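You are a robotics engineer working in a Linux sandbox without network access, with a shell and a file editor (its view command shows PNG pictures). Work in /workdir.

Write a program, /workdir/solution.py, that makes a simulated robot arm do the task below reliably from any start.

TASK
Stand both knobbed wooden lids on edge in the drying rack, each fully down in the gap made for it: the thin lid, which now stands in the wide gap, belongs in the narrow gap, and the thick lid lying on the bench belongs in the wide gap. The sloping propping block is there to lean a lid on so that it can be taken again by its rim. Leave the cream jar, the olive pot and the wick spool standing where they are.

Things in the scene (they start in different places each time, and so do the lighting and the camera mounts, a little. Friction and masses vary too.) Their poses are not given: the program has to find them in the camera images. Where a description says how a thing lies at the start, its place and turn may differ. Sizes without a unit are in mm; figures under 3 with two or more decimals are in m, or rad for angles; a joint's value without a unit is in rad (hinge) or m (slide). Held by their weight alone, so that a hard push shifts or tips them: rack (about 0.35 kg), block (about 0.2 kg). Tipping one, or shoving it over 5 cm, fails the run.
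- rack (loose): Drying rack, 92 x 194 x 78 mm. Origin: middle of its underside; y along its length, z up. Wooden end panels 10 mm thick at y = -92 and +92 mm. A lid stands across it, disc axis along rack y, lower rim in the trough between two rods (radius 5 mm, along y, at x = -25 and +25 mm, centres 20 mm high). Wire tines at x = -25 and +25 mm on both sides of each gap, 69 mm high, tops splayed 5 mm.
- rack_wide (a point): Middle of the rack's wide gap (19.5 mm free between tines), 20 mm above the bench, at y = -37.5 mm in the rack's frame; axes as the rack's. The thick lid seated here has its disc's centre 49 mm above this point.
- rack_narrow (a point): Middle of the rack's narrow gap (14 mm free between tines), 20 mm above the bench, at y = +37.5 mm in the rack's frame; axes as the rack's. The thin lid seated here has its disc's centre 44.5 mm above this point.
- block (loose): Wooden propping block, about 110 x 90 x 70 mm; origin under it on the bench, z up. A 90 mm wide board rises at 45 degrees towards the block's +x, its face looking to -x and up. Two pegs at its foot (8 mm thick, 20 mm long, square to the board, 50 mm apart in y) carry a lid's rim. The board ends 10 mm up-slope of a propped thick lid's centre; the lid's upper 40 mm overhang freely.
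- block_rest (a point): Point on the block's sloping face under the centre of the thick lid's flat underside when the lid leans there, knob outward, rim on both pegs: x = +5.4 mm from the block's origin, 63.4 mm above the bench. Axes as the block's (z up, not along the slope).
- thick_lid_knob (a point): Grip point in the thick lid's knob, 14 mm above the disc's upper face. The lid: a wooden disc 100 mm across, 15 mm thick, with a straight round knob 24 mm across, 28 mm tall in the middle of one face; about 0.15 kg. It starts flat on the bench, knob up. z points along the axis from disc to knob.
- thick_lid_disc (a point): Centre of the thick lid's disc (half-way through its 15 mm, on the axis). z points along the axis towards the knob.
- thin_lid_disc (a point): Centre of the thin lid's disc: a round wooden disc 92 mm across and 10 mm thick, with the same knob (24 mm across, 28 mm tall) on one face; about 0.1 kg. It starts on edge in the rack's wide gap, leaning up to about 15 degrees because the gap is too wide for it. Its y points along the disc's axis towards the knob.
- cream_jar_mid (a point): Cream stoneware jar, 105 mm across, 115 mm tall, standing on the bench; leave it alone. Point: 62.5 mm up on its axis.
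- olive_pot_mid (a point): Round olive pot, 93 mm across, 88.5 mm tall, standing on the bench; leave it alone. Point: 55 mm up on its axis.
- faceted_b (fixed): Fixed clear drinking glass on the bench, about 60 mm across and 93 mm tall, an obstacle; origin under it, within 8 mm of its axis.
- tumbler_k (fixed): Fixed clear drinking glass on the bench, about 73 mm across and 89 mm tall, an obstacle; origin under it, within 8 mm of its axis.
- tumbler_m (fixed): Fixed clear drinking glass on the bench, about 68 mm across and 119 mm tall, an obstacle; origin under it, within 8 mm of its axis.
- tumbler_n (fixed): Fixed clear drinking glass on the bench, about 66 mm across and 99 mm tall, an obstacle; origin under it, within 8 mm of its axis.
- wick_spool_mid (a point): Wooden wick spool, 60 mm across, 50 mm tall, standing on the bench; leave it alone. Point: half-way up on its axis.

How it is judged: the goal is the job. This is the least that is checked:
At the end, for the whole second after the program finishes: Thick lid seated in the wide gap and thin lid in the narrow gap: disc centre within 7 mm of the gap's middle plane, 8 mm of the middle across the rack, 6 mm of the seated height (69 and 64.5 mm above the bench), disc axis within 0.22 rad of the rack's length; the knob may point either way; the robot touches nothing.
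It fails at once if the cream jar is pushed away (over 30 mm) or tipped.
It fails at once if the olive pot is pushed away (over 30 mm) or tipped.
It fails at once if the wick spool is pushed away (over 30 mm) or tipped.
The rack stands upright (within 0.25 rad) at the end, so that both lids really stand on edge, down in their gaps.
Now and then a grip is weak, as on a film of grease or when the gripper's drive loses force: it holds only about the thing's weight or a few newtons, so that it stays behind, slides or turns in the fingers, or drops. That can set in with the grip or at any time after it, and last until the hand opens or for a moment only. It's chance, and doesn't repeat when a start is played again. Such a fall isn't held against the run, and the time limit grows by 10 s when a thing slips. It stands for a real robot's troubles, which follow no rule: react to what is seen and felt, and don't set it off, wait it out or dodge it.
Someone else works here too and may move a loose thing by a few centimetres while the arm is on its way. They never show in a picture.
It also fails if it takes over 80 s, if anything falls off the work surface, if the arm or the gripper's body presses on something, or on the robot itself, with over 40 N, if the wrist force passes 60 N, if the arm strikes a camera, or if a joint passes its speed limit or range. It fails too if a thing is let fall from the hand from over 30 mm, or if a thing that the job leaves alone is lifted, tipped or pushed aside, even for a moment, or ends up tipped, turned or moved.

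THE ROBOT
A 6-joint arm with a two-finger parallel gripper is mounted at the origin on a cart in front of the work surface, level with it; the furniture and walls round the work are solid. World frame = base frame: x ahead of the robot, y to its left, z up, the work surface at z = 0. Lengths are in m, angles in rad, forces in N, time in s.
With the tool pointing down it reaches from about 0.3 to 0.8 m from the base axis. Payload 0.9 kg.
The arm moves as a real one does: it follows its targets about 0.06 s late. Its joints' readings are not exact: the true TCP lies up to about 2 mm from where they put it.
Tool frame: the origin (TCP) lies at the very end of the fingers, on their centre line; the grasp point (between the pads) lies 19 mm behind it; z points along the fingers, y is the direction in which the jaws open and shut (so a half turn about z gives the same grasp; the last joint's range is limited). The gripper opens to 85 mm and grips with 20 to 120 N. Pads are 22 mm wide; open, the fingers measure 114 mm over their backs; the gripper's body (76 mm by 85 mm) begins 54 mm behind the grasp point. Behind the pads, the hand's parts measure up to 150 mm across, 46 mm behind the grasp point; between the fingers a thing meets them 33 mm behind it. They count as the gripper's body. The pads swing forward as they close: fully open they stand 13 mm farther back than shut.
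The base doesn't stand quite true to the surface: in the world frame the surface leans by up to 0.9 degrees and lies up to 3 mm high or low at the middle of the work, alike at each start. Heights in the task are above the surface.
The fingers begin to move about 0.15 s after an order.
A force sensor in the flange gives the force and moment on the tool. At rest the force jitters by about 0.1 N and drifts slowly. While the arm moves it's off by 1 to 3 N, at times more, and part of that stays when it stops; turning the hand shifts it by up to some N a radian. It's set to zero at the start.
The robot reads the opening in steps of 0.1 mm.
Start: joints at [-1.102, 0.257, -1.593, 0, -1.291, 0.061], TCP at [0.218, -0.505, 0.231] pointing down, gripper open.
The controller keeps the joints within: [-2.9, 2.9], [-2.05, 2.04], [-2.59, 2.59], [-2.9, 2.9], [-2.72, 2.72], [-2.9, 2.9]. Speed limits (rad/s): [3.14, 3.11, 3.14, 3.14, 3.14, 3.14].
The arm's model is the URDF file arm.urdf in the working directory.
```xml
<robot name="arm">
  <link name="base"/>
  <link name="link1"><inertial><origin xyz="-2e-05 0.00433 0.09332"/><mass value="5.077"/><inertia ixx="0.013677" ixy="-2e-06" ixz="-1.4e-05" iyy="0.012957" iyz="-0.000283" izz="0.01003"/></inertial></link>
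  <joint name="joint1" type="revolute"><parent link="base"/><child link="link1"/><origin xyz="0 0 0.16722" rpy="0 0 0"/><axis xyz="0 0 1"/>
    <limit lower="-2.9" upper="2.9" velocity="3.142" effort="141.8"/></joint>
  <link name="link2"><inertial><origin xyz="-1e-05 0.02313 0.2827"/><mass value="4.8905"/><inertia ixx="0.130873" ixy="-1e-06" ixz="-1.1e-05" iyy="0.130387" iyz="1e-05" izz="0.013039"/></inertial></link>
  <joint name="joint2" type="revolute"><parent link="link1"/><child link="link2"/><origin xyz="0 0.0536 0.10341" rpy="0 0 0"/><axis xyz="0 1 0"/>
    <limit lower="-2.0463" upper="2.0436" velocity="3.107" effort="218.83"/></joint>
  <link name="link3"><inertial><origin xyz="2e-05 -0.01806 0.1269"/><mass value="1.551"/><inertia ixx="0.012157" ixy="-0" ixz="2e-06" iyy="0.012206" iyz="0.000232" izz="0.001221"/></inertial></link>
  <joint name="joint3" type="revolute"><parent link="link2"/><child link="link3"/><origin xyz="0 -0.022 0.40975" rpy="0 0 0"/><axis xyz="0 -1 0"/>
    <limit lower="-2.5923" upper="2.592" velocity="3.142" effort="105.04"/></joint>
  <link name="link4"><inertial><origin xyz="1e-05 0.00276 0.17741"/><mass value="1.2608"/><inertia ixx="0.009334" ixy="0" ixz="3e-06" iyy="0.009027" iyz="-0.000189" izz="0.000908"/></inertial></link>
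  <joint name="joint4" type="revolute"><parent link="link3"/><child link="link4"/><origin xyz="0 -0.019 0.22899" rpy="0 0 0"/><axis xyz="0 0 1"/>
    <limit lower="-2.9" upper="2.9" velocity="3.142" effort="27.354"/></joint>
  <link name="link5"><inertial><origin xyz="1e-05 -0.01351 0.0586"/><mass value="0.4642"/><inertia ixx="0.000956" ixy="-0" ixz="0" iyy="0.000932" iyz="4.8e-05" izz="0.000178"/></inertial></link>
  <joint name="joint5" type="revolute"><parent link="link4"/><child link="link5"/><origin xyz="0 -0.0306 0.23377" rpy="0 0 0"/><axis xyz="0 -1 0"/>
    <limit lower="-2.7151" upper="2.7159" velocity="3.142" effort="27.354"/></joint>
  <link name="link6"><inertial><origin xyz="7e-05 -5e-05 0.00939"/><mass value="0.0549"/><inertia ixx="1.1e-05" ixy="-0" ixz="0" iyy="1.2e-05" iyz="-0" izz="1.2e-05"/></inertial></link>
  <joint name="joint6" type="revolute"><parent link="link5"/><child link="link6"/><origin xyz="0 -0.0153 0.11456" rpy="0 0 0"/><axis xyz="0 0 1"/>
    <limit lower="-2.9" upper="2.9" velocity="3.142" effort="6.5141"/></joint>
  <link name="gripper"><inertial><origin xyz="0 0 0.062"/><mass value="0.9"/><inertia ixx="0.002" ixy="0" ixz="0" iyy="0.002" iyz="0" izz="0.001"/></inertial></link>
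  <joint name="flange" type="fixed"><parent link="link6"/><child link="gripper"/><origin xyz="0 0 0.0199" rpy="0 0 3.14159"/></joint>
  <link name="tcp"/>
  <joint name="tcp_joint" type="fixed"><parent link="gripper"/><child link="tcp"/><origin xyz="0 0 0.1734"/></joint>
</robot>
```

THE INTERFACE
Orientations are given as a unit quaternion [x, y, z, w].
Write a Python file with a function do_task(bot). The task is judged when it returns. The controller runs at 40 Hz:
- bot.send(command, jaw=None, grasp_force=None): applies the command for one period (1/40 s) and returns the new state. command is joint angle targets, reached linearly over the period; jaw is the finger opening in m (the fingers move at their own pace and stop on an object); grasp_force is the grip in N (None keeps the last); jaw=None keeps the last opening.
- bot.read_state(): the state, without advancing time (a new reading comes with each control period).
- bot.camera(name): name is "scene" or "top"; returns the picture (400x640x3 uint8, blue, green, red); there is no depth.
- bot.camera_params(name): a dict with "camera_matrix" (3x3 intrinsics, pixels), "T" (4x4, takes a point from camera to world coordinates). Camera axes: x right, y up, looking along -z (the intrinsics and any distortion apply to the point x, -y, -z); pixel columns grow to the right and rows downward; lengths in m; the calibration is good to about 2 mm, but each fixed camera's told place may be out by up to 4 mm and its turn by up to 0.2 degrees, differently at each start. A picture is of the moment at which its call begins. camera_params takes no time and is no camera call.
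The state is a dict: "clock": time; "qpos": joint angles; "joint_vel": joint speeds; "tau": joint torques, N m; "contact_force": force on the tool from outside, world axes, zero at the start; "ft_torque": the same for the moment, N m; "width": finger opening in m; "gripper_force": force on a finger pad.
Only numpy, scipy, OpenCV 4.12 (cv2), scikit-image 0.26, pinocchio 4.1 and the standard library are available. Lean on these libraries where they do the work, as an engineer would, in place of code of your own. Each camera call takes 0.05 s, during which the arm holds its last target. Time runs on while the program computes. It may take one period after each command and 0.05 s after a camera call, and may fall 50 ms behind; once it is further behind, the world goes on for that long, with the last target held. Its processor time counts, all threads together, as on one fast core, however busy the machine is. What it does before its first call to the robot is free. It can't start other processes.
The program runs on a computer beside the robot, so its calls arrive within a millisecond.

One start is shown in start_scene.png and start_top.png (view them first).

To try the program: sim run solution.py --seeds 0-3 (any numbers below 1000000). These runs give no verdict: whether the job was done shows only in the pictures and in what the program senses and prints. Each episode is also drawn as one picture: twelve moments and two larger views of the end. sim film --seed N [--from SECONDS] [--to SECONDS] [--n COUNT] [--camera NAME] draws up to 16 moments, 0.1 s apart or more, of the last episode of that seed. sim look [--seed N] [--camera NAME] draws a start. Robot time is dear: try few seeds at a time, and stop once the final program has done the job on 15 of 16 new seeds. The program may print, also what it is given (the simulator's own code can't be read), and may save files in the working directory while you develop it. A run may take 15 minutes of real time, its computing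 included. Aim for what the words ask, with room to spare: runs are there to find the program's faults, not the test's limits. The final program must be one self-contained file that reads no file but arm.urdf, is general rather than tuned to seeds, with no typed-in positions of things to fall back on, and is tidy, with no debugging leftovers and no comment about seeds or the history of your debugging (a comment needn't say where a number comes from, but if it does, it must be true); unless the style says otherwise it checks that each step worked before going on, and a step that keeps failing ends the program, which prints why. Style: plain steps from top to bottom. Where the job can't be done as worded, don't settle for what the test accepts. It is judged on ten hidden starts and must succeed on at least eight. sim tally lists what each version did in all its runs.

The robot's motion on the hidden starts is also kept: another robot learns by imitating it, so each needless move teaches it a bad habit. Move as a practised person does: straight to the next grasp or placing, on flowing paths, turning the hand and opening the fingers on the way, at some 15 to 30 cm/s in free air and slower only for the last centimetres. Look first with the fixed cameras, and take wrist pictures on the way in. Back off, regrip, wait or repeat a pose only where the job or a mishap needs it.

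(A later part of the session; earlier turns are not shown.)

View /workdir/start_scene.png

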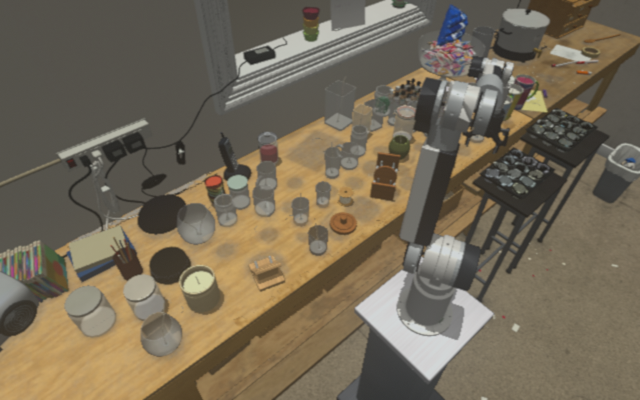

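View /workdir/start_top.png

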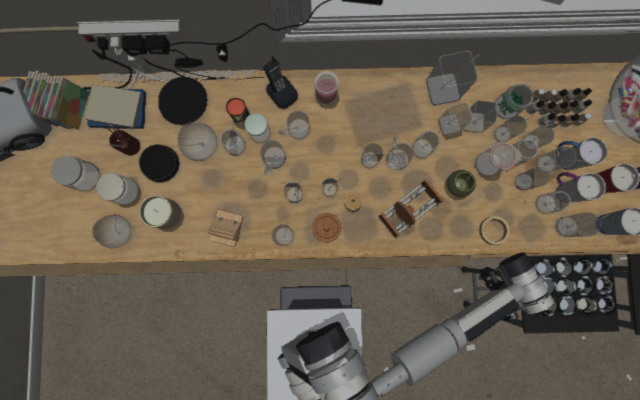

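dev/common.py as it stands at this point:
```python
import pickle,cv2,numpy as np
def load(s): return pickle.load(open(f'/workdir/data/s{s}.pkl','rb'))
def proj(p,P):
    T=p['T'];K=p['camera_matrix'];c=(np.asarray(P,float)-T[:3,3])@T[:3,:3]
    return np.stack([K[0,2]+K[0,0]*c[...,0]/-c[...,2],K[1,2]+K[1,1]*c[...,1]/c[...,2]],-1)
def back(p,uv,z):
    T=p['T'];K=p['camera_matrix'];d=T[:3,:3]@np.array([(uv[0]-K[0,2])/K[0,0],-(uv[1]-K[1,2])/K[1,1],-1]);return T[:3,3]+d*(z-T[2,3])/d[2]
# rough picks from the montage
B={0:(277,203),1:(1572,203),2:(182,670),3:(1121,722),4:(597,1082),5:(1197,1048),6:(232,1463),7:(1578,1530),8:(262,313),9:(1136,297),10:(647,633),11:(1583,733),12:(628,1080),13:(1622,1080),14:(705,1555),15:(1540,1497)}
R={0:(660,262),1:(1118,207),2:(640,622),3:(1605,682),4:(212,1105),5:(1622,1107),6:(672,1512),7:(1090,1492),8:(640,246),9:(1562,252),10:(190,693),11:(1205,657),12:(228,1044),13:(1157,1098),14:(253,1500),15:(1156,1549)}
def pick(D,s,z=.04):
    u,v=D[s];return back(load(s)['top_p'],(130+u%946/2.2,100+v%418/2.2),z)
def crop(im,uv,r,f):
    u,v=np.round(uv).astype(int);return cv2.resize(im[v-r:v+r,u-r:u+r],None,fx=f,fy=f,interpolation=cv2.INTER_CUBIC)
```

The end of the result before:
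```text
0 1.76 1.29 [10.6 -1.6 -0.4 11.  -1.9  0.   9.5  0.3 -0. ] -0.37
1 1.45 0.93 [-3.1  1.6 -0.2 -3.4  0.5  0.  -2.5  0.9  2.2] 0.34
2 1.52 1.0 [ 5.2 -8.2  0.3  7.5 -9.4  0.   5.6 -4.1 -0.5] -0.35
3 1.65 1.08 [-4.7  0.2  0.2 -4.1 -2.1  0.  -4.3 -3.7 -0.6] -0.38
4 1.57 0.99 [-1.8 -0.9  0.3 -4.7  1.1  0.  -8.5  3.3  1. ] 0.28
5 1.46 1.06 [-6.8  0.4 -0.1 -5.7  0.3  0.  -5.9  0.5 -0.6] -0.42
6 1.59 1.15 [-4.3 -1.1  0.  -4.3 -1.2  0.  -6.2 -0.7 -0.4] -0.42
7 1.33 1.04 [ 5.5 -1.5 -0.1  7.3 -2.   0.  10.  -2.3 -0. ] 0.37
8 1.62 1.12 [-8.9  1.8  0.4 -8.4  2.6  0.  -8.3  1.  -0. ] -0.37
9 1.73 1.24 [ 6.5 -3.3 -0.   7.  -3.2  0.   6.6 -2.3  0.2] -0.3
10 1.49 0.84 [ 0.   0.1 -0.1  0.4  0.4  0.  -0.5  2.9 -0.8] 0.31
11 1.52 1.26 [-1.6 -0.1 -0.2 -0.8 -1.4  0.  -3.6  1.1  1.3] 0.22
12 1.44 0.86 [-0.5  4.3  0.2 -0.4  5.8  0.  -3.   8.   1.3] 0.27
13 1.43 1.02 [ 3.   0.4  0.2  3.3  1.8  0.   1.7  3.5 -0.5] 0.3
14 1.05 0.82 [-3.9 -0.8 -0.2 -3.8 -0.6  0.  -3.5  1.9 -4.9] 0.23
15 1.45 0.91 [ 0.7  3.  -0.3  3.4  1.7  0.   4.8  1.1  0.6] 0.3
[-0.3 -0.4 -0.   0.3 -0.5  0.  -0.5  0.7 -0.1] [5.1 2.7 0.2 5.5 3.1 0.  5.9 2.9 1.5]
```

```bash
cd /workdir; cat > solution.py <<'E'
"""Stand two knobbed lids on edge in the drying rack.

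The thin lid is taken by its rim and moved from the wide gap to the narrow one.
The thick lid is taken by its knob, leant on the propping block, taken again by
its rim and lowered into the wide gap.

Things are found by a template search in the two fixed cameras, then placed
exactly by comparing a rendered model with the pictures. The same fit corrects
the cameras' told poses. The steps of the job are at the end of the file.
"""
import time
from collections import deque

import cv2
import numpy as np
import pinocchio as pin
from scipy.optimize import differential_evolution
from scipy.spatial import cKDTree

cv2.setNumThreads(1)

MM = 1e-3
X, Y, Z = np.eye(3)


class Mishap(Exception):
    """A step went wrong with the hand empty; the job goes on after a new look."""


class Failure(Exception):
    """The job cannot go on."""


# ------------------------------------------------------------------ geometry

def pose(position=(0, 0, 0), rotvec=(0, 0, 0)):
    return pin.SE3(pin.exp3(np.array(rotvec, float)), np.array(position, float))


def turn(rotvec):
    return pose(rotvec=rotvec)


def place(frame, points):
    return points @ frame.rotation.T + frame.translation


def aimed(position, axis):
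    """A pose whose z points along the axis."""
    rotation = pin.Quaternion.FromTwoVectors(Z, np.array(axis, float)).matrix()
    return pin.SE3(rotation, np.array(position, float))


def grid(xs, ys, zs):
    return np.stack(np.meshgrid(xs, ys, zs, indexing="ij"), -1).reshape(-1, 3).astype(float)


def ring(radius, z, count=12):
    angles = np.arange(count) * 2 * np.pi / count
    return np.c_[radius * np.cos(angles), radius * np.sin(angles), np.full(count, z)]


CORNERS = grid((-1, 1), (-1, 1), (-1, 1))
# The bench's surface in the base frame, measured by touching it with the fingers.
BENCH = pose((0, 0, -2.1 * MM), (0.0107, -0.0044, 0))
WORK_AREA = np.array([[0.33, -0.56], [0.72, 0.52]])     # where the search looks
CLUTTER_HEIGHT = 0.12                                   # the tallest glass


# -------------------------------------------------------- models of the things

WOOD, METAL, PALE_WOOD, LID_WOOD = MATERIALS = range(4)
UP_SLOPE = np.array([1, 0, 1]) / np.sqrt(2)
OFF_SLOPE = np.array([-1, 0, 1]) / np.sqrt(2)
BLOCK_REST = np.array([5.4, 0, 63.4])
PEG_LINE = BLOCK_REST - 47.9 * UP_SLOPE
WIDE_GAP, NARROW_GAP = -37.5, 37.5


def box(centre, size, material, rotvec=(0, 0, 0)):
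    """A part, given in mm, as (pose, half size, is round, material)."""
    return pose(np.array(centre) * MM, rotvec), np.array(size) * MM / 2, False, material


def rod(start, end, radius, material):
    start, end = np.array(start) * MM, np.array(end) * MM
    half = np.array([radius * MM, radius * MM, np.linalg.norm(end - start) / 2])
    return aimed((start + end) / 2, end - start), half, True, material


class Thing:
    """A rigid thing: parts to render, and marks (feature, weight, points in mm) to search for."""

    def __init__(self, name, parts, marks):
        self.name, self.parts, self.marks, self.pose = name, parts, marks, None
        clouds = []
        for frame, half, is_round, _ in parts:
            points = grid(*(np.linspace(-1, 1, int(h / (4 * MM)) + 2) for h in half))
            if is_round:
                points[:, :2] /= np.maximum(np.hypot(*points[:, :2].T), 1)[:, None]
            clouds.append(place(frame, points * half))
        self.cloud = np.vstack(clouds)

    def points(self):
        return place(self.pose, self.cloud)


class Lid(Thing):
    """Origin in the disc's centre, z towards the knob."""

    def __init__(self, name, radius, thickness, gap, seat_height):
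        face = thickness / 2
        parts = [rod((0, 0, -face), (0, 0, face), radius, LID_WOOD),
                 rod((0, 0, face), (0, 0, face + 28), 12, LID_WOOD)]
        marks = [("red", 1, np.vstack([ring(radius - 6, 0), ring(radius / 2, 0, 6)])),
                 ("red", -1, ring(radius + 14, 0))]
        super().__init__(name, parts, marks)
        self.radius, self.thickness = radius * MM, thickness * MM
        self.gap, self.seat_height = gap, seat_height
        self.in_gap = None

    def upright(self, gap, side):
        """The pose in the rack's frame when standing in a gap, knob towards side * y."""
        return pose(np.array([0, gap, self.seat_height]) * MM, -side * X * np.pi / 2)

    def propped(self):
        """The pose in the block's frame when leaning on the board, rim on both pegs."""
        above_pegs = np.sqrt((self.radius + 4 * MM) ** 2 - (25 * MM) ** 2)
        centre = PEG_LINE * MM + above_pegs * UP_SLOPE + self.thickness / 2 * OFF_SLOPE
        return pose(centre, -Y * np.pi / 4)


def rack_model():
    parts = [box((0, y, 39), (92, 10, 78), WOOD) for y in (-92, 92)]
    for side in (-1, 1):
        x = 25 * side
        parts.append(rod((x, -87, 20), (x, 87, 20), 5, METAL))
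        parts.append(rod((40 * side, -87, 8), (40 * side, 87, 8), 4.5, METAL))
        for gap, free in ((WIDE_GAP, 19.5), (NARROW_GAP, 14)):
            for out in (-1, 1):
                y = gap + out * (free / 2 + 2.7)
                parts.append(rod((x, y, 20), (x, y, 55), 2.7, METAL))
                parts.append(rod((x, y, 55), (x, y + 5 * out, 69), 2.7, METAL))
    marks = [("red", 1, grid((-38, -13, 13, 38), (-92, 92), 76)),
             ("red", -1, grid((-30, 0, 30), (-116, 116), 76)),
             ("grey", 1, grid((-25, 25), (-75, -60, -10, 10, 60, 75), 22)),
             ("grey", 1, grid((-40, 40), (-70, -20, 20, 70), 8)),
             ("grey", -2, grid((-54, 0, 54), (-70, -10, 10, 70), 0))]
    return Thing("rack", parts, marks)


def block_model():
    board = BLOCK_REST - 27.5 * UP_SLOPE - 5 * OFF_SLOPE
    pegs = [PEG_LINE + y * Y for y in (-25, 25)]
    parts = [box((-10.5, 0, 4), (110, 90, 8), PALE_WOOD),
             box(board, (75, 90, 10), PALE_WOOD, -Y * np.pi / 4),
             box((8, 0, 30), (12, 70, 60), PALE_WOOD)]
    parts += [rod(peg, peg + 22 * OFF_SLOPE, 4, METAL) for peg in pegs]
    # The pegs give the place; the edges behind them tell back from front.
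    edges = np.vstack([grid(44, (-35, -12, 12, 35), 8), grid(30, (-45, 45), 8),
                       grid(12, (-35, -12, 12, 35), 70)])
    marks = [("grey", 1, np.array([peg + t * OFF_SLOPE for peg in pegs for t in (5, 15)])),
             ("grey", -0.7, np.vstack([grid(-36, (-36, -14, 0, 14, 36), 36),
                                       grid((-58, -14), (-25, 25), 36)])),
             ("grey", -0.3, grid((-10, 8), (-30, 0, 30), 56)),
             ("edge", 0.2, edges),
             ("edge", -0.2, edges * (-1, 1, 1) - 71 * X)]
    return Thing("block", parts, marks)


# ------------------------------------------------------------------- the arm

MODEL = pin.buildModelFromUrdf("arm.urdf")
DATA = MODEL.createData()
TCP = MODEL.getFrameId("tcp")
JOINT_RANGE = MODEL.upperPositionLimit - 0.1
PERIOD = 1 / 40
FAST, BRISK, SLOW, CREEP = 0.28, 0.16, 0.075, 0.018     # m/s
JOINT_SPEED = 1.6                                       # rad/s
SMOOTHING = np.sin(np.linspace(0, np.pi, 19)[1:-1])
# Capsules round the links: (frame, one end, other end, radius) in mm.
LINKS = [("link1", (0, 0, -170), (0, 0, 100), 85), ("link2", (0, -130, 0), (0, 50, 0), 85),
         ("link2", (0, 20, 0), (0, 20, 410), 62), ("link3", (0, -70, 0), (0, 80, 0), 68),
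         ("link3", (0, -19, 0), (0, -19, 230), 46), ("link4", (0, 0, 0), (0, 0, 230), 40),
         ("link5", (0, -30, 0), (0, 70, 0), 45), ("link5", (0, -15, 0), (0, -15, 135), 38),
         ("tcp", (0, 0, -170), (0, 0, -100), 46)]


def tool_pose(q):
    pin.framesForwardKinematics(MODEL, DATA, q)
    return DATA.oMf[TCP].copy()


def jacobian(q):
    return pin.computeFrameJacobian(MODEL, DATA, q, TCP, pin.LOCAL_WORLD_ALIGNED)


def solve_joints(goal, near=None):
    """Joint angles for a tool pose, close to `near` or elbow up; None if out of reach."""
    if near is None:
        q = np.array([np.arctan2(goal.translation[1], goal.translation[0]), 0.3, -1.7, 0, -1.1, 0])
        twist = tool_pose(q).rotation.T @ goal.rotation
        q[5] = np.arctan2(twist[1, 0] - twist[0, 1], twist[0, 0] + twist[1, 1])
    else:
        q = near.copy()
    for _ in range(25):
        now = tool_pose(q)
        error = np.concatenate([goal.translation - now.translation,
                                pin.log3(goal.rotation @ now.rotation.T)])
        if np.abs(error).max() < 5e-5:
            q = (q + np.pi) % (2 * np.pi) - np.pi
            return q if (np.abs(q) < JOINT_RANGE).all() and q[2] < 0 else None
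        jac = jacobian(q)
        step = np.linalg.solve(jac.T @ jac + 1e-4 * np.eye(6), jac.T @ error)
        q += step * min(1, 0.5 / np.abs(step).max())
    return None


def hand_spheres(width):
    """Spheres that cover the hand at an opening: centres in the tool frame, and radii."""
    half = width / MM / 2
    finger = [(x, half + 7, z, 8) for x in (-4, 4) for z in (-7, -20, -33)]
    finger += [(0, half + 14, -48, 17), (0, 36 + half / 2, -68, 20)]
    spheres = [(x, side * y, z, r) for x, y, z, r in finger for side in (-1, 1)]
    spheres += [(x, y, -88, 18) for x, y, _ in ring(26, 0, 8)]
    spheres += [(0, 0, z, 44) for z in (-120, -160, -210)] + [(0, 0, -310, 100)]
    spheres = np.array(spheres) * MM
    return spheres[:, :3], spheres[:, 3]


class Arm:
    """Plays queued joint targets through a smoothing filter, so that moves run into one another."""

    def __init__(self, bot):
        self.bot, self.state = bot, bot.read_state()
        self.home = self.state["qpos"].copy()
        self.queue = deque()
        self.recent = deque([self.home] * len(SMOOTHING), len(SMOOTHING))
        self.forces = deque([self.state["contact_force"]] * 10, 10)
        self.jaw, self.grip_force = self.state["width"], None
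        self.held = self.lid_in_hand = self.grip_width = None
        self.last_command = time.process_time()

    def end(self):
        """The joint angles at the end of what is queued."""
        return self.queue[-1] if self.queue else self.recent[-1]

    def tool(self):
        return tool_pose(self.state["qpos"])

    def moving(self):
        return bool(self.queue) or np.abs(self.recent[0] - self.recent[-1]).max() > 1e-6

    def push(self):
        """The force on the tool over and above what it felt a moment ago."""
        return self.forces[-1] - np.median(list(self.forces)[:-2], axis=0)

    def tick(self):
        """Run one control period, and watch the grip."""
        self.recent.append(self.queue.popleft() if self.queue else self.recent[-1])
        target = np.average(self.recent, axis=0, weights=SMOOTHING)
        self.state = self.bot.send(target, jaw=self.jaw, grasp_force=self.grip_force)
        self.last_command = time.process_time()
        self.forces.append(self.state["contact_force"])
        if self.held and self.state["width"] < self.grip_width / 2:
            lid, self.held = self.held, None
            lid.pose = self.tool() * self.lid_in_hand
            raise Mishap(f"the {lid.name} slipped out of the fingers")

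    def keep_going(self):
        """Called from within long computations, so that the arm does not stall."""
        if self.moving() and time.process_time() - self.last_command > 0.014:
            self.tick()

    def run(self, leave=None, force_limit=12):
        """Play the queue until `leave` targets remain, or to a standstill. False if stopped by a touch."""
        while self.moving() if leave is None else len(self.queue) > leave:
            self.tick()
            if np.linalg.norm(self.push()) > force_limit:
                self.halt()
                return False
        return True

    def halt(self):
        self.queue.clear()
        self.recent.extend([self.state["qpos"].copy()] * len(SMOOTHING))

    def follow(self, goal_q, points, progress, speed):
        """Queue a path of the TCP; the wrist joints turn in step with the progress."""
        path = self.end() + np.outer(progress, goal_q - self.end())
        for q, point in zip(path[1:-1], points[1:-1]):
            for _ in range(3):
                miss = point - tool_pose(q).translation
                jac = jacobian(q)[:3, :3]
                q[:3] += np.linalg.solve(jac.T @ jac + 1e-4 * np.eye(3), jac.T @ miss)
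        path = np.clip(path, -JOINT_RANGE - 0.05, JOINT_RANGE + 0.05)
        spans = np.maximum(np.linalg.norm(np.diff(points, axis=0), axis=1) / speed,
                           np.abs(np.diff(path, axis=0)).max(axis=1) / JOINT_SPEED)
        times = np.r_[0, np.cumsum(spans)]
        ticks = np.linspace(0, times[-1], max(round(times[-1] / PERIOD), 1) + 1)[1:]
        self.queue.extend(np.transpose([np.interp(ticks, times, joint) for joint in path.T]))

    def line(self, goal, speed):
        """Queue a short straight move."""
        goal_q = solve_joints(goal, self.end())
        if goal_q is None:
            raise Failure("a straight move leaves the arm's reach")
        points = np.linspace(tool_pose(self.end()).translation, goal.translation, 6)
        self.follow(goal_q, points, np.linspace(0, 1, 6), speed)

    def shift(self, offset, speed):
        self.line(pose(offset) * tool_pose(self.end()), speed)

    def swing(self, goal_q):
        """Queue the lowest arch that carries hand and lid over everything on the bench."""
        ends = [tool_pose(self.end()), tool_pose(goal_q)]
        centres, radii = hand_spheres(self.state["width"])
        hang = max((radii - centres @ end.rotation[2]).max() for end in ends)
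        if self.held:
            lid = place(self.lid_in_hand, self.held.cloud)
            hang = max(hang, *((-lid @ end.rotation[2]).max() for end in ends))
        start, goal = (end.translation for end in ends)
        span = np.linalg.norm((goal - start)[:2])
        s = np.linspace(0, 1, 31)
        progress = s * s * (3 - 2 * s)
        between = np.minimum(progress, 1 - progress) * span > 0.035
        points = start + np.outer(progress, goal - start)
        for top in np.arange(min(start[2], goal[2]) + 0.02, 0.5, 0.005):
            handles = max(start[2], top), max(goal[2] + min(span / 3, 0.04), top)
            points[:, 2] = ((1 - s) ** 3 * start[2] + 3 * s * (1 - s) ** 2 * handles[0]
                            + 3 * s * s * (1 - s) * handles[1] + s ** 3 * goal[2])
            if (points[between, 2] - hang > CLUTTER_HEIGHT + 0.015).all():
                break
        self.follow(goal_q, points, progress, FAST)


# ------------------------------------------------------------------ pictures

CAMERAS = ("top", "scene")
SUBPIXELS = 2
# Log colour to two colour ratios and brightness, in units of their noise; shadows change only the last.
COLOUR_AXES = np.float32([[0, -1, 1], [-1, 0.5, 0.5], [1, 1, 1]] / np.array([[0.03], [0.07], [0.5]]))


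class Shot:
    """One picture, with its feature maps and the part of it that the arm leaves in sight."""

    def __init__(self, image, params, error, state):
        self.image = image.astype(np.float32) + 4
        self.focal, self.centre = params["camera_matrix"][0, 0], params["camera_matrix"][:2, 2]
        self.told = pin.SE3(params["T"] @ np.diag([1.0, -1, -1, 1]))
        self.correct(error)
        self.in_sight = self.sight(state["qpos"], state["width"])
        blue, green, red = cv2.split(cv2.log(self.image))
        redness, warmth = red - green, red - blue
        bench = self.pixels(grid(np.linspace(0.38, 0.6, 15), np.linspace(-0.45, 0.45, 50), 0))
        bench_redness, bench_warmth = (float(np.percentile(a[bench][self.in_sight[bench] > 0], 60))
                                       for a in (redness, warmth))
        self.features = {
            "red": np.clip((redness - bench_redness - 0.06) / 0.12, 0, 1),
            "grey": np.clip(1 - warmth / bench_warmth, 0, 1),
            "edge": np.minimum(cv2.morphologyEx(green, cv2.MORPH_GRADIENT, np.ones((3, 3))) / 0.2, 1)}

    def correct(self, error):
        self.pose = pin.SE3(pin.exp3(error[3:]) @ self.told.rotation, self.told.translation + error[:3])

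    def project(self, points):
        local = (points - self.pose.translation) @ self.pose.rotation
        return local[..., :2] / local[..., 2:] * self.focal + self.centre

    def pixels(self, points):
        """Row and column indices of world points."""
        column, row = np.clip(self.project(points).round(), 0, (639, 399)).astype(int).T
        return row, column

    def sight(self, q, width):
        """A mask that is 0 where the arm, in this posture, hides the bench."""
        mask = np.ones(self.image.shape[:2], np.uint8)
        half = width / MM / 2
        fingers = [("tcp", (0, side * (half + 6), -8), (0, side * (half + 8), -40), 13) for side in (-1, 1)]
        fingers += [("tcp", (0, side * (half + 12), -50), (0, side * (38 + half / 2), -75), 22) for side in (-1, 1)]
        tool_pose(q)
        for frame, start, end, radius in LINKS + fingers:
            ends = place(DATA.oMf[MODEL.getFrameId(frame)], np.array([start, end]) * MM)
            distance = np.linalg.norm(ends - self.pose.translation, axis=1).min()
            a, b = self.project(ends).round().astype(int)
            cv2.line(mask, a, b, 0, int(2 * radius * MM * self.focal / distance) + 3)
        return mask

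    def in_sight_past(self, things):
        """The sight mask with these things' outlines blanked too."""
        mask = self.in_sight.copy()
        for thing in things:
            outline = cv2.convexHull(self.project(thing.points()).round().astype(np.int32))
            cv2.fillConvexPoly(mask, outline, 0)
            cv2.polylines(mask, [outline], True, 0, 3)
        return mask


def render(shot, things, low, high):
    """Ray-cast a window of the picture: camera-frame points, normals, materials and thing indices."""
    width, height = (high - low) * SUBPIXELS
    u, v = (np.float32((low[i] - 0.5 + (np.arange(n) + 0.5) / SUBPIXELS - shot.centre[i]) / shot.focal)
            for i, n in enumerate((width, height)))
    depth, normals = np.full((height, width), 9, np.float32), np.zeros((height, width, 3), np.float32)
    materials, owners = np.full((2, height, width), -1, np.int8)
    for index, thing in enumerate(things):
        outline = shot.project(thing.points())
        if (outline.max(0) < low).any() or (outline.min(0) > high).any():
            continue
        for frame, half, is_round, material in thing.parts:
            frame = thing.pose * frame
            corners = (shot.project(place(frame, CORNERS * half)) - low + 0.5) * SUBPIXELS
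            x0, y0 = np.maximum(corners.min(0), 0).astype(int)
            x1, y1 = np.minimum(corners.max(0) + 1, (width, height)).astype(int)
            if x1 <= x0 or y1 <= y0:
                continue
            eye = frame.actInv(shot.pose)
            origin, axes, half = (np.float32(a)[..., None, None] for a in (eye.translation, eye.rotation, half))
            rays = axes[:, 0] * u[x0:x1] + axes[:, 1] * v[y0:y1, None] + axes[:, 2] + np.float32(1e-9)
            middle, reach = -origin / rays, half / np.abs(rays)
            if is_round:
                square = rays[0] ** 2 + rays[1] ** 2
                middle[:2] = -(origin[0] * rays[0] + origin[1] * rays[1]) / square
                inside = half[0] ** 2 - ((origin[:2] + middle[:2] * rays[:2]) ** 2).sum(0)
                reach[:2] = np.sign(inside) * np.sqrt(np.abs(inside) / square)
            entries, window = middle - reach, np.s_[y0:y1, x0:x1]
            entry = entries.max(0)
            hit = (entry < (middle + reach).min(0)) & (entry < depth[window])
            entry = entry[hit]
            normal = (origin[:, 0] + entry * rays[:, hit]) / half[:, 0] * (entries[:, hit] == entry)
            depth[window][hit], normals[window][hit] = entry, normal.T @ frame.rotation.T
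            materials[window][hit], owners[window][hit] = material, index
    return np.dstack([u * depth, v[:, None] * depth, depth]), normals, materials, owners


def to_pixels(fine):
    """Shrink and blur a rendering as the camera does."""
    coarse = cv2.resize(fine, None, fx=1 / SUBPIXELS, fy=1 / SUBPIXELS, interpolation=cv2.INTER_AREA)
    return cv2.GaussianBlur(coarse, (5, 5), 0.7)


def compare(shot, thing, others):
    """Compare the rendered thing with the picture.

    Returns the normal equations for a small shift and turn of it, and the mean misfit.
    """
    nothing = np.zeros((6, 6)), np.zeros(6), 0
    outline = shot.project(thing.points())
    low = np.maximum(outline.min(0) - 5, 0).astype(int)
    high = np.minimum(outline.max(0) + 7, (640, 400)).astype(int)
    window = np.s_[low[1]:high[1], low[0]:high[0]]
    image, in_sight = shot.image[window], shot.in_sight[window] > 0
    if (high - low < 10).any() or in_sight.sum() < 100:
        return nothing
    points, normals, materials, owners = render(shot, [thing] + others, low, high)
    own = np.float32(owners == 0)[..., None]
    surface = cv2.GaussianBlur(to_pixels(np.dstack([points * own, own])), (5, 5), 1)
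    if surface[in_sight, 3].sum() < 25:
        return nothing

    # Each material's colour, linear in the surface normal, is fitted to the picture;
    # the background is filled in from the pixels round about.
    shading = np.dstack([np.ones_like(own), normals])
    basis = np.dstack([to_pixels(shading * (materials == m)[..., None])
                       for m in MATERIALS if (materials == m).any()])
    cover = basis[..., ::4].sum(-1, keepdims=True)
    bare = np.dstack([image, np.ones_like(cover)]) * ((cover < 0.02) & in_sight[..., None])
    bare = cv2.GaussianBlur(bare, (0, 0), 1.5) + 1e-3 * cv2.blur(bare, (25, 25))
    background = (1 - cover) * bare[..., :3] / (bare[..., 3:] + 1e-9)
    rows = basis[in_sight]
    ridge = np.diag(np.tile([1e-3, 0.3, 0.3, 0.3], rows.shape[1] // 4))
    colours = np.float32(np.linalg.solve(rows.T @ rows + ridge, rows.T @ (image - background)[in_sight]))
    expected = np.log(np.maximum(basis @ colours + background, 4)) @ COLOUR_AXES.T

    used = (surface[..., 3] > 0.02) & in_sight
    residual = (np.log(image) @ COLOUR_AXES.T - expected)[used].ravel()
    points = place(shot.pose, surface[used, :3] / surface[used, 3:])
    arms = points - thing.pose.translation
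    moves = np.array([np.broadcast_to(e, arms.shape) for e in np.eye(3)]
                     + [arms @ pin.skew(e).T for e in np.eye(3)])
    flow = (shot.project(points + 1e-4 * moves) - shot.project(points)) / 1e-4
    down, across = np.gradient(expected, axis=(0, 1))
    jac = -(across[used] * flow[..., :1] + down[used] * flow[..., 1:]).reshape(6, -1)
    weighted = jac / (1 + residual ** 2 / 2)
    return weighted @ jac.T, weighted @ residual, np.log1p(residual ** 2 / 2).mean()


# ----------------------------------------------------------------- the scene

CELL = 3 * MM
# How far a pose may be off before a fit: three shifts and three turns.
ON_BENCH = np.array([10 * MM, 10 * MM, 0.3 * MM, 0.002, 0.002, 0.1])
LEANING = np.array([4 * MM, 4 * MM, 4 * MM, 0.1, 0.1, 0.1])
ANYHOW = np.array([15 * MM, 15 * MM, 15 * MM, 0.4, 0.4, 0.4])
IN_HAND = np.array([6 * MM, 0.7 * MM, 6 * MM, 0.015, 0.25, 0.015])
CAMERA_SPREAD = np.tile([2.3 * MM] * 3 + [0.0018] * 3, len(CAMERAS))
FIT_NOISE = np.diag([0.7 * MM] * 3 + [0.01] * 3) ** 2


class Scene:
    """Where the things are, as far as the pictures have shown."""

    def __init__(self, arm):
        self.arm, self.shots, self.clutter = arm, [], np.empty((0, 3))
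        self.rack, self.block = rack_model(), block_model()
        self.thin = Lid("thin lid", 46, 10, NARROW_GAP, 64.5)
        self.thick = Lid("thick lid", 50, 15, WIDE_GAP, 69)
        self.lids = [self.thin, self.thick]
        self.camera_error = np.zeros(len(CAMERA_SPREAD))
        self.camera_certainty = np.diag(CAMERA_SPREAD ** -2)

    def others(self, thing=None):
        return [t for t in [self.rack, self.block] + self.lids if t is not thing and t.pose is not None]

    def take_pictures(self):
        bot, taken = self.arm.bot, []
        for name, error in zip(CAMERAS, self.camera_error.reshape(-1, 6)):
            state = bot.read_state()
            taken.append((bot.camera(name), bot.camera_params(name), error, state))
        self.arm.last_command = time.process_time()
        self.shots = []
        for picture in taken:
            self.shots.append(Shot(*picture))
            self.shots[-1].tool = tool_pose(picture[-1]["qpos"])
            self.arm.keep_going()

    def visibility(self, points, q=None):
        """The share of the points that each camera sees, now or with the arm at q."""
        masks = [shot.in_sight if q is None else shot.sight(q, self.arm.jaw) for shot in self.shots]
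        return np.array([mask[shot.pixels(points)].mean() for shot, mask in zip(self.shots, masks)])

    def search(self, marks, area, yaws, ignore):
        """Score marks, given in the bench's axes, at every place in the area and every yaw."""
        margin = 45
        size = np.round((area[1] - area[0]) / CELL).astype(int) + 1
        masks = [shot.in_sight_past(ignore) for shot in self.shots]
        square = np.float32([[0, 0], [100, 0], [0, 100], [100, 100]])
        evidence, layers = {}, {}

        def layer(feature, level):
            """Both pictures' evidence for a feature, laid on a level plane."""
            if feature not in evidence:
                evidence[feature] = [(shot.features[feature] - 0.4) * mask for shot, mask in zip(self.shots, masks)]
            if (feature, level) not in layers:
                plane = np.c_[area[0] + (square[:, ::-1] - margin) * CELL, np.full(4, level * CELL)]
                layers[feature, level] = sum(
                    cv2.warpPerspective(
                        values, cv2.getPerspectiveTransform(square, np.float32(shot.project(place(BENCH, plane)))),
                        size[::-1] + 2 * margin, flags=cv2.INTER_LINEAR | cv2.WARP_INVERSE_MAP)
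                    for shot, values in zip(self.shots, evidence[feature]))
            return layers[feature, level]

        scores = np.zeros((len(yaws), *size), np.float32)
        for score, yaw in zip(scores, yaws):
            for feature, weight, points in marks:
                cells = np.round(place(turn(Z * yaw), points) * MM / CELL).astype(int) + (margin, margin, 0)
                score += weight / len(cells) * sum(layer(feature, k)[i:i + size[0], j:j + size[1]]
                                                   for i, j, k in cells)
                self.arm.keep_going()
        best, *cell = np.unravel_index(scores.argmax(), scores.shape)
        return pose((*(area[0] + np.array(cell) * CELL), 0), Z * yaws[best]), scores

    def fit(self, thing, spread, axes=BENCH.rotation, learn=True):
        """Gauss-Newton fit of the thing's pose and the cameras' errors. Returns the misfit."""
        held, start = thing is self.arm.held, thing.pose
        axes = np.kron(np.eye(2), axes)
        prior = np.zeros((18, 18))
        prior[:6, :6], prior[6:, 6:] = np.diag(spread ** -2), self.camera_certainty
        x = np.zeros(18)
        for _ in range(6):
            move = axes @ x[:6]
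            fitted = pin.SE3(pin.exp3(move[3:]) @ start.rotation, start.translation + move[:3])
            hessian, gradient, misfit = prior.copy(), -prior @ x, 0
            for i, shot in enumerate(self.shots):
                shot.correct((self.camera_error + x[6:])[6 * i:6 * i + 6])
                thing.pose = shot.tool * self.shots[0].tool.actInv(fitted) if held else fitted
                h, g, cost = compare(shot, thing, self.others(thing))
                link = np.zeros((6, 18))
                link[:, :6], link[:, 6 * i + 6:6 * i + 12] = axes, -np.eye(6)
                link[:3, 6 * i + 9:6 * i + 12] = pin.skew(fitted.translation - shot.pose.translation)
                tempered = link.T @ np.linalg.inv(np.eye(6) + h @ FIT_NOISE)
                hessian += tempered @ h @ link
                gradient += tempered @ g
                misfit += cost
                self.arm.keep_going()
            step = np.linalg.solve(hessian, gradient)
            x += step
            if np.abs(step / np.tile([1, 1, 1, 30, 30, 30], 3)).max() < 0.25 * MM:
                break
        move = axes @ x[:6]
        thing.pose = pin.SE3(pin.exp3(move[3:]) @ start.rotation, start.translation + move[:3])
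        if learn:
            self.camera_error = self.camera_error + x[6:]
            self.camera_certainty = np.linalg.inv(np.linalg.inv(hessian)[6:, 6:])
        for shot, error in zip(self.shots, self.camera_error.reshape(-1, 6)):
            shot.correct(error)
        return misfit

    def redness(self, lid, at):
        """How much of a lid at this pose looks like lid, out of what is in sight; None if too little is."""
        points = place(at, lid.marks[0][2] * MM)
        values = np.concatenate([shot.features["red"][shot.pixels(points)][shot.in_sight[shot.pixels(points)] > 0]
                                 for shot in self.shots])
        return values.mean() if len(values) >= 6 else None

    def find(self, thing, marks, yaws, least, ignore=()):
        """Search the whole work area for a thing standing on the bench."""
        found, scores = self.search(marks, WORK_AREA, yaws, ignore)
        if scores.max() < least:
            raise Failure(f"the {thing.name} is not to be seen")
        return BENCH * found

    def survey(self):
        """Find everything as it stands at the start."""
        rack, block, thin, thick = self.rack, self.block, self.thin, self.thick
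        self.take_pictures()
        lift = thick.thickness / 2 * Z
        flat = [(feature, weight, points + lift / MM) for feature, weight, points in thick.marks]
        thick.pose = self.find(thick, flat, [0], 0.6) * pose(lift)
        self.fit(thick, ON_BENCH)

        # The rack's ends look alike; the thin lid shows which is the wide one.
        found = self.find(rack, rack.marks, np.arange(0, np.pi, 0.09), 1, [thick])
        upright = thin.upright(WIDE_GAP, 1)
        ways = [(end, end * pose(Z * 0.04, X * lean) * pose(-Z * 0.04) * upright)
                for end in (found, found * turn(Z * np.pi)) for lean in (0,)]
        rack.pose, thin.pose = max(ways, key=lambda way: self.redness(thin, way[1]) or 0)
        thin.pose = max((thin.pose * pose(Y * 0.025, X * lean) * pose(-Y * 0.025) for lean in (-0.22, 0, 0.22)),
                        key=lambda at: self.redness(thin, at) or 0)
        self.fit(thin, LEANING, learn=False)
        self.fit(rack, ON_BENCH)
        thin.in_gap = WIDE_GAP

        block.pose = self.find(block, block.marks, np.arange(0, 2 * np.pi, 0.12), 0.5, [rack, thin, thick])
        self.fit(block, ON_BENCH, learn=False)
        self.map_clutter()

    def map_clutter(self):
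        """Keep the columns over the bench that look unlike bare wood in both pictures."""
        step = 8 * MM
        xs, ys, zs = np.arange(0.26, 0.86, step), np.arange(-0.7, 0.7, step), np.arange(step, CLUTTER_HEIGHT + MM, step)
        points = place(BENCH, grid(xs, ys, zs))
        solid = np.ones(len(points), bool)
        for shot in self.shots:
            unlike = np.uint8((shot.features["grey"] > 0.42) | (shot.in_sight == 0))
            unlike = cv2.morphologyEx(unlike, cv2.MORPH_OPEN, np.ones((3, 3)))
            solid &= cv2.morphologyEx(unlike, cv2.MORPH_CLOSE, np.ones((7, 7)))[shot.pixels(points)] > 0
        solid = np.logical_and.accumulate(solid.reshape(len(xs), len(ys), len(zs)), axis=2)
        front_edge = np.argmax(solid[..., 0].mean(axis=1) < 0.5)
        solid[:front_edge + 1] = False
        points = points[solid.ravel()]
        in_rack = (np.abs(place(self.rack.pose.inverse(), points)[:, :2]) < (0.055, 0.1)).all(axis=1)
        self.clutter = points[~in_rack]

    def track(self, thing):
        """Bring a resting thing's pose up to date from the latest pictures; someone may have moved it."""
        before = thing.pose
        local = BENCH.actInv(before)
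        foot = local.translation * (1, 1, 0)
        marks = [(feature, weight, (place(local, points * MM) - foot) / MM) for feature, weight, points in thing.marks]
        reach, yaws = 22, np.linspace(-0.4, 0.4, 9)
        ignore = [t for t in self.others(thing) if t is self.arm.held or t is self.rack]
        found, scores = self.search(marks, foot[:2] + np.outer((-1, 1), (reach, reach)) * CELL, yaws, ignore)
        here = scores[3:6, reach - 2:reach + 3, reach - 2:reach + 3].max()
        print(f"    track {thing.name}: here {here:.2f} best {scores.max():.2f} vis {self.visibility(thing.points()).round(2)}")  # DEV
        if scores.max() > max(1.3 * here, 0.25):
            thing.pose = BENCH * found * pose(-foot) * local
        riders = [lid for lid in self.lids if thing is self.rack and lid.in_gap is not None]
        for lid in riders:
            lid.pose = thing.pose * before.actInv(lid.pose)
        flat = not isinstance(thing, Lid) or local.rotation[2, 2] > 0.999
        self.fit(thing, ON_BENCH if flat else LEANING, learn=thing is not self.block)
        print(f"    -> moved {((thing.pose.translation - before.translation) / MM).round(1)} turn {np.degrees(pin.log3(thing.pose.rotation @ before.rotation.T)).round(1)} t={self.arm.state['clock']:.2f}")  # DEV

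    def check_held(self):
        """Measure how the lid sits in the fingers, which also ties the cameras to the arm."""
        arm, tool = self.arm, self.shots[0].tool
        lid, before = arm.held, arm.lid_in_hand
        lid.pose = tool * arm.lid_in_hand
        self.fit(lid, IN_HAND, tool.rotation)
        arm.lid_in_hand = tool.actInv(lid.pose)
        print(f"    held: shift {((arm.lid_in_hand.translation - before.translation) / MM).round(1)} turn {np.degrees(pin.log3(arm.lid_in_hand.rotation @ before.rotation.T)).round(1)} vis {self.visibility(lid.points()).round(2)} red {self.redness(lid, lid.pose)}")  # DEV

    def gap_of(self, lid):
        """The gap that the lid stands fully down in, if any."""
        local = self.rack.pose.actInv(lid.pose)
        x, y, z = local.translation / MM
        for gap in (WIDE_GAP, NARROW_GAP):
            if abs(x) < 8 and abs(y - gap) < 10 and abs(z - lid.seat_height) < 6 and abs(local.rotation[1, 2]) > 0.93:
                return gap
        return None

    def find_loose(self, lid):
        """Find a lid that may lie anyhow, from the red that nothing else accounts for."""
        lid.in_gap, maps = None, []
        for shot in self.shots:
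            known = np.zeros_like(shot.in_sight)
            for thing in self.others(lid):
                for frame, half, is_round, material in thing.parts:
                    if material in (WOOD, LID_WOOD):
                        corners = np.vstack([ring(1, -1, 16), ring(1, 1, 16)]) if is_round else CORNERS
                        outline = shot.project(place(thing.pose * frame, corners * half)).round().astype(np.int32)
                        cv2.fillConvexPoly(known, cv2.convexHull(outline), 1)
            evidence = (shot.features["red"] - 0.5) * shot.in_sight
            maps.append(np.where(cv2.dilate(known, None), np.minimum(evidence, 0), evidence))
        places = place(BENCH, grid(*(np.arange(a, b, 0.01) for a, b in WORK_AREA.T), (0.01, 0.035, 0.06, 0.085)))
        votes = [cv2.GaussianBlur(np.maximum(evidence, 0), (0, 0), 5)[shot.pixels(places)]
                 for shot, evidence in zip(self.shots, maps)]
        centre = places[np.argmax(np.prod(np.add(votes, 0.02), axis=0))]
        shapes = [place(frame, np.vstack([ring(1, -1, 16), ring(1, 1, 16)]) * half) for frame, half, _, _ in lid.parts]
        crops = []
        for shot, evidence in zip(self.shots, maps):
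            corner = shot.project(centre).astype(int) - 40
            crops.append((shot, corner, cv2.getRectSubPix(evidence, (81, 81), (corner + 40.0).tolist())))

        def lying(x):
            return aimed(x[:3], (np.sin(x[3]) * np.cos(x[4]), np.sin(x[3]) * np.sin(x[4]), np.cos(x[3])))

        def mismatch(x):
            solids = [place(lying(x), shape) for shape in shapes]
            sunk = max(-place(BENCH.inverse(), np.vstack(solids))[:, 2].min() - 3 * MM, 0)
            total = 10 * sunk / MM
            for shot, corner, evidence in crops:
                outline = np.zeros((81, 81), np.uint8)
                for solid in solids:
                    hull = cv2.convexHull(np.int32((shot.project(solid) - corner) * 8))
                    cv2.fillConvexPoly(outline, hull, 1, shift=3)
                total -= evidence[outline > 0].sum()
            return total

        bounds = [(c - 0.04, c + 0.04) for c in centre] + [(0, np.pi), (-np.pi, np.pi)]
        best = differential_evolution(mismatch, bounds, popsize=10, maxiter=50, tol=0.005, polish=False, rng=0)
        fits = []
        for start in (lying(best.x), lying(best.x) * turn(X * np.pi)):
            lid.pose = start
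            misfit = self.fit(lid, ANYHOW, learn=False)
            sunk = -place(BENCH.inverse(), lid.points())[:, 2].min()
            fits.append((misfit + (sunk > 6 * MM), lid.pose))
        lid.pose = min(fits, key=lambda fit: fit[0])[1]
        local = BENCH.actInv(lid.pose)
        if local.rotation[2, 2] > 0.98 and local.translation[2] < lid.thickness / 2 + 5 * MM:
            lid.pose = BENCH * pose((*local.translation[:2], lid.thickness / 2))
        lid.in_gap = self.gap_of(lid)
        print(f"    loose {lid.name}: {best.fun:.0f} {[round(float(f[0]), 3) for f in fits]} at {lid.pose.translation.round(3)} axis {lid.pose.rotation[:, 2].round(2)} gap {lid.in_gap} red {self.redness(lid, lid.pose)}")  # DEV
        return best.fun < -80 and (self.redness(lid, lid.pose) or 0) > 0.6


# ------------------------------------------------------------ choosing a grasp

RIM_OPENING, KNOB_OPENING = 0.048, 0.052
GRIP_FORCE = 35
RIM_DEPTH = 22 * MM         # from the disc's centre to the fingertips
KNOB_GAP = 7.5 * MM         # from the disc's face to the fingertips
KNOB_TILT = 0.38            # taking the knob aslant halves the hand's tilt at the block
LOOK_RUN = 0.035            # the stretch of an approach that passes while a look is worked out


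def rim_grasps(lid_pose):
    """Tool poses that pinch the rim, from above or from up to 70 degrees to either side."""
    axis = lid_pose.rotation[:, 2]
    down = axis * axis[2] - Z
    if np.linalg.norm(down) < 0.3:
        return []
    down /= np.linalg.norm(down)
    grasps = []
    for angle in (0, -0.3, 0.3, -0.6, 0.6, -0.9, 0.9, -1.2, 1.2):
        along = pin.exp3(axis * angle) @ down
        for jaws in (axis, -axis):
            rotation = np.column_stack([np.cross(jaws, along), jaws, along])
            grasps.append(pin.SE3(rotation, lid_pose.translation - RIM_DEPTH * along))
    return grasps


def knob_grasps(lid, lid_pose, spins):
    """Tool poses that pinch the knob, tilted either way about the jaws' axis."""
    tips = lid_pose * pose(Z * (lid.thickness / 2 + KNOB_GAP), X * np.pi)
    return [tips * turn(Z * spin) * pose(-Z * 0.01, Y * tilt) * pose(Z * 0.01)
            for spin in spins for tilt in (-KNOB_TILT, KNOB_TILT)]


def holds_at(lid_pose, lid_in_hand, spins):
    """Tool poses that bring the held lid to a pose, at several turns about its own axis."""
    return [lid_pose * turn(Z * spin) * lid_in_hand.inverse() for spin in spins]


def holds_in_gap(rack, lid, lid_in_hand):
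    """The two tool poses, fingers down, that seat a lid held by its rim."""
    holds = []
    for side in (1, -1):
        seated = rack.pose * lid.upright(lid.gap, side)
        fingers, down = lid_in_hand.rotation[2], -seated.rotation[2]
        holds += holds_at(seated, lid_in_hand, [np.arctan2(down[1], down[0]) - np.arctan2(fingers[1], fingers[0])])
    return holds


def rate(scene, lid, tools, opening):
    """The tool poses that the arm can take without collision, as (pose, joints, cost)."""
    solid = cKDTree(np.vstack([thing.points() for thing in scene.others(lid)]), balanced_tree=False)
    clutter = cKDTree(scene.clutter, balanced_tree=False)
    centres, radii = hand_spheres(opening)
    rated = []
    for tool in tools:
        scene.arm.keep_going()
        hand = place(tool, centres)
        room = min((solid.query(hand, distance_upper_bound=0.13)[0] - radii).min(),
                   (place(BENCH.inverse(), hand)[:, 2] - radii).min())
        q = solve_joints(tool) if room > 0 and tool.rotation[2, 2] < -0.25 else None
        if q is None or any(solve_joints(pose(offset) * tool, q) is None
                            for offset in (0.08 * Z, -0.08 * tool.rotation[:, 2])):
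            continue
        spare = (clutter.query(hand, distance_upper_bound=0.13)[0] - radii).min()
        cost = (3 * max(1 - spare / 0.025, 0) ** 2 + 2 * max(1 - room / 0.012, 0) ** 2
                + 1.5 * (1 + tool.rotation[2, 2]) + 4 * max(0.3 - abs(q[4]), 0))
        rated.append((tool, q, cost, spare, room))
    return rated


def effort(from_q, to_q):
    return np.abs(to_q - from_q) @ (1, 1, 1, 0.5, 0.5, 0.4)


def choose(arm, options, onward=None):
    """The best rated pose, counting the way there and the best way on from it."""
    def total(option):
        tool, q, cost = option[:3]
        if onward:
            cost += min((effort(q, after[1]) + after[2] for after in onward(tool)), default=20)
        return cost + effort(arm.end(), q)
    best = min(options, key=total)
    print(f"    chose q {best[1].round(2)} spare {best[3] / MM:.0f} room {best[4] / MM:.0f} tilt {np.degrees(np.arccos(-best[0].rotation[2, 2])):.0f}")  # DEV
    return best[:2]


# ------------------------------------------------------------------ the steps

def approach(scene, target, tool, q, back):
    """Swing to a tool pose at a target, looking on the way in. `back` leads to where the hand is just clear.

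    Returns the pose brought up to date, with the move to just short of it queued.
    """
    arm = scene.arm
    planned = target.pose.actInv(tool)
    lid_in_hand = arm.lid_in_hand
    arm.swing(solve_joints(pose(back + LOOK_RUN * back / np.linalg.norm(back)) * tool, q))
    on_the_way = len(arm.queue)
    arm.line(pose(back) * tool, SLOW)
    if not arm.run(leave=len(arm.queue) - on_the_way - len(SMOOTHING) // 2 - 4):
        raise Failure(f"the hand struck something on its way to the {target.name}")
    scene.take_pictures()
    if arm.held:
        scene.check_held()
    scene.track(target)
    tool = target.pose * planned
    if arm.held:
        intended, actual = tool * lid_in_hand, tool * arm.lid_in_hand
        righting = pin.Quaternion.FromTwoVectors(actual.rotation[:, 2], intended.rotation[:, 2]).matrix()
        tool = pin.SE3(righting @ actual.rotation, intended.translation) * arm.lid_in_hand.inverse()
    arm.queue.clear()
    arm.line(pose(back) * tool, SLOW)
    return tool


def grip(scene, lid, tool, lid_in_hand, width):
    """Go in, close the fingers and check that the lid is between them."""
    arm = scene.arm
    arm.line(tool, SLOW)
    if not arm.run(leave=0, force_limit=6):
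        raise Mishap(f"the fingers struck something when reaching for the {lid.name}")
    for _ in range(len(SMOOTHING) // 2):
        arm.tick()
    arm.jaw, arm.grip_force = 0, GRIP_FORCE
    for _ in range(40):
        before = arm.state["width"]
        arm.tick()
        if arm.state["gripper_force"] > GRIP_FORCE / 2 and abs(arm.state["width"] - before) < 0.3 * MM:
            break
    print(f"    grip: width {arm.state['width'] / MM:.1f} force {arm.state['gripper_force']:.1f} F {arm.state['contact_force'].round(1)} t={arm.state['clock']:.2f}")  # DEV
    if abs(arm.state["width"] - width) > 4 * MM:
        raise Mishap(f"the fingers did not close properly on the {lid.name}")
    arm.held, arm.lid_in_hand, arm.grip_width, lid.in_gap = lid, lid_in_hand, width, None


def let_go(arm, opening):
    """Open the fingers and queue their way out."""
    lid, arm.held = arm.held, None
    lid.pose = arm.tool() * arm.lid_in_hand
    arm.jaw = opening
    for _ in range(30):
        arm.tick()
        if arm.state["width"] > arm.grip_width + 8 * MM:
            break
    else:
        raise Failure("the fingers do not open")
    arm.shift(-0.04 * arm.tool().rotation[:, 2], BRISK)


def set_down(scene, support, tool, q, height):
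    """Lower the held lid onto its support until it is felt to rest there."""
    arm = scene.arm
    for _ in range(3):
        tool = approach(scene, support, tool, q, height * Z)
        arm.line(pose(7 * MM * Z) * tool, SLOW)
        on_the_way = len(arm.queue)
        arm.line(pose(-8 * MM * Z) * tool, CREEP)
        touched = not (arm.run(len(arm.queue) - on_the_way - 4, force_limit=7) and arm.run(force_limit=3))
        short = arm.tool().translation[2] - tool.translation[2]
        print(f"    set down: touched {touched} short {short / MM:.1f} push {arm.push().round(1)} t={arm.state['clock']:.2f}")  # DEV
        if touched and short < 9 * MM:
            return
        print(f"The {arm.held.name} did not come to rest on the {support.name}; trying again.")
        arm.shift((height - short) * Z, BRISK)
    raise Failure(f"the {arm.held.name} will not go down on the {support.name}")


def take_by_knob(scene, lid):
    arm = scene.arm
    rest = scene.block.pose * lid.propped()
    at_block = rate(scene, lid, knob_grasps(lid, rest, np.arange(0, 2 * np.pi, np.pi / 4)), KNOB_OPENING)
    options = rate(scene, lid, knob_grasps(lid, lid.pose, np.arange(0, 2 * np.pi, np.pi / 6)), KNOB_OPENING)
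    if not options or not at_block:
        raise Failure(f"the {lid.name} lies where the hand cannot take it")

    def same_tilt(tool):
        tilt = tool.rotation[:, 0] @ lid.pose.rotation[:, 2]
        return [hold for hold in at_block if hold[0].rotation[:, 0] @ rest.rotation[:, 2] * tilt > 0]

    tool, q = choose(arm, options, same_tilt)
    lid_in_hand = tool.actInv(lid.pose)
    arm.jaw = KNOB_OPENING
    tool = approach(scene, lid, tool, q, -0.038 * tool.rotation[:, 2])
    grip(scene, lid, tool, lid_in_hand, 24 * MM)
    arm.shift(0.07 * Z, BRISK)


def lean_on_block(scene, lid):
    arm = scene.arm
    holds = holds_at(scene.block.pose * lid.propped(), arm.lid_in_hand, np.arange(0, 2 * np.pi, np.pi / 8))
    options = rate(scene, lid, holds, KNOB_OPENING)
    if not options:
        raise Failure("the block is out of reach")
    set_down(scene, scene.block, *choose(arm, options), 0.04)
    let_go(arm, RIM_OPENING)


def rim_options(scene, lid):
    """The lid's pose once pinched, and the rated rim grasps. In a gap, the fingers stand it upright."""
    if lid.in_gap is None:
        return lid.pose, rate(scene, lid, rim_grasps(lid.pose), RIM_OPENING)
    side = np.sign(scene.rack.pose.actInv(lid.pose).rotation[1, 2])
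    upright = scene.rack.pose * lid.upright(lid.in_gap, side)
    return upright, rate(scene, lid, rim_grasps(upright)[:2], RIM_OPENING)


def take_by_rim(scene, lid, pinched, options):
    arm = scene.arm
    in_rack = lid.in_gap is not None
    at_rack = rate(scene, lid, holds_in_gap(scene.rack, lid, options[0][0].actInv(pinched)), RIM_OPENING)
    tool, q = choose(arm, options, lambda _: at_rack)
    lid_in_hand = tool.actInv(pinched)
    arm.jaw = RIM_OPENING + 0.008 * in_rack
    back = -(lid.radius - RIM_DEPTH + 0.012) * tool.rotation[:, 2]
    tool = approach(scene, scene.rack if in_rack else lid, tool, q, back)
    grip(scene, lid, tool, lid_in_hand, lid.thickness)
    arm.shift(0.06 * Z, BRISK)


def lower_into_gap(scene, lid):
    arm = scene.arm
    options = rate(scene, lid, holds_in_gap(scene.rack, lid, arm.lid_in_hand), RIM_OPENING)
    if not options:
        raise Failure(f"the hand cannot reach the gap for the {lid.name}")
    set_down(scene, scene.rack, *choose(arm, options), 0.05)
    let_go(arm, 0.04)
    lid.in_gap = lid.gap


def stand_in_rack(scene, lid):
    pinched, options = rim_options(scene, lid)
    if not options:
        take_by_knob(scene, lid)
        lean_on_block(scene, lid)
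        pinched, options = rim_options(scene, lid)
    if not options:
        raise Failure(f"the rim of the {lid.name} is out of reach")
    take_by_rim(scene, lid, pinched, options)
    lower_into_gap(scene, lid)
    print(f"The {lid.name} is down in its gap at {scene.arm.state['clock']:.1f} s.")


def stand_back(scene, points, share):
    """Draw the empty hand back, no further than the cameras need to see the points, and take pictures."""
    arm = scene.arm
    now = tool_pose(arm.end())
    raised = solve_joints(pose(Z * max(0.17 - now.translation[2], 0)) * now, arm.end())
    views = [] if raised is None else [raised + np.eye(6)[0] * swing
                                       for swing in (0, 0.15, -0.15, 0.3, -0.3, 0.5, -0.5, 0.8)]
    q = next((q for q in views if scene.visibility(points, q).mean() > share), arm.home)
    arm.swing(q)
    if not arm.run():
        raise Failure("the hand struck something when drawing back")
    scene.take_pictures()


def check_lids(scene):
    """See where both lids are now; a lid that is not where it was left is searched for."""
    scene.track(scene.rack)
    for lid in scene.lids:
        scene.fit(lid, LEANING, learn=False)
        lid.in_gap = scene.gap_of(lid)
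        local = scene.rack.pose.actInv(lid.pose)  # DEV
        print(f"    check {lid.name}: {(local.translation / MM).round(1)} axis {local.rotation[:, 2].round(2)} red {scene.redness(lid, lid.pose)}")  # DEV


def do_task(bot):
    arm = Arm(bot)
    scene = Scene(arm)
    try:
        scene.survey()
        for lid in scene.lids:
            stand_in_rack(scene, lid)
        stand_back(scene, np.vstack([lid.points() for lid in scene.lids]), 0.35)
        check_lids(scene)
    except (Failure, Mishap) as failure:
        print(f"Giving up: {failure}.")
E
cat > dev/t4.py <<'E'
import sys,pickle,time;sys.path[:0]=['/workdir/dev','/workdir']
from common import load
from solution import *
class Bot:
    def __init__(s,d):s.d=d;s.st=dict(d['state'])
    def read_state(s):return s.st
    def camera(s,n):return s.d[n]
    def camera_params(s,n):return s.d[n+'_p']
    def send(s,q,jaw=None,grasp_force=None):return s.st
if __name__=='__main__':
  ims=[]
  for s in range(16):
    d=load(s);arm=Arm(Bot(d));sc=Scene(arm);t=time.time();sc.survey()
    l=sc.rack.pose.actInv(sc.thin.pose)
    print(s,round(time.time()-t,2),(sc.camera_error*1e3).round(1),(l.translation*1e3).round(1),l.rotation[:,2].round(2),len(sc.clutter))
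    if s in(0,2,8,11):
        im=d['top'].copy();sh=sc.shots[0];h=np.zeros(im.shape[:2]);P=sc.clutter[np.argsort(sc.clutter[:,2])]
        im=cv2.resize(im,None,fx=2,fy=2)
        for p in P:cv2.circle(im,(sh.project(p*[1,1,0])*2).astype(int),2,[int(x) for x in cv2.applyColorMap(np.uint8([[max(p[2],0)*2000]]),cv2.COLORMAP_JET)[0,0]],-1)
        ims.append(im[160:580,200:1100])
  cv2.imwrite('/tmp/a.png',np.vstack([np.hstack(ims[:2]),np.hstack(ims[2:])]))
E
OMP_NUM_THREADS=1 python3 dev/t4.py
```

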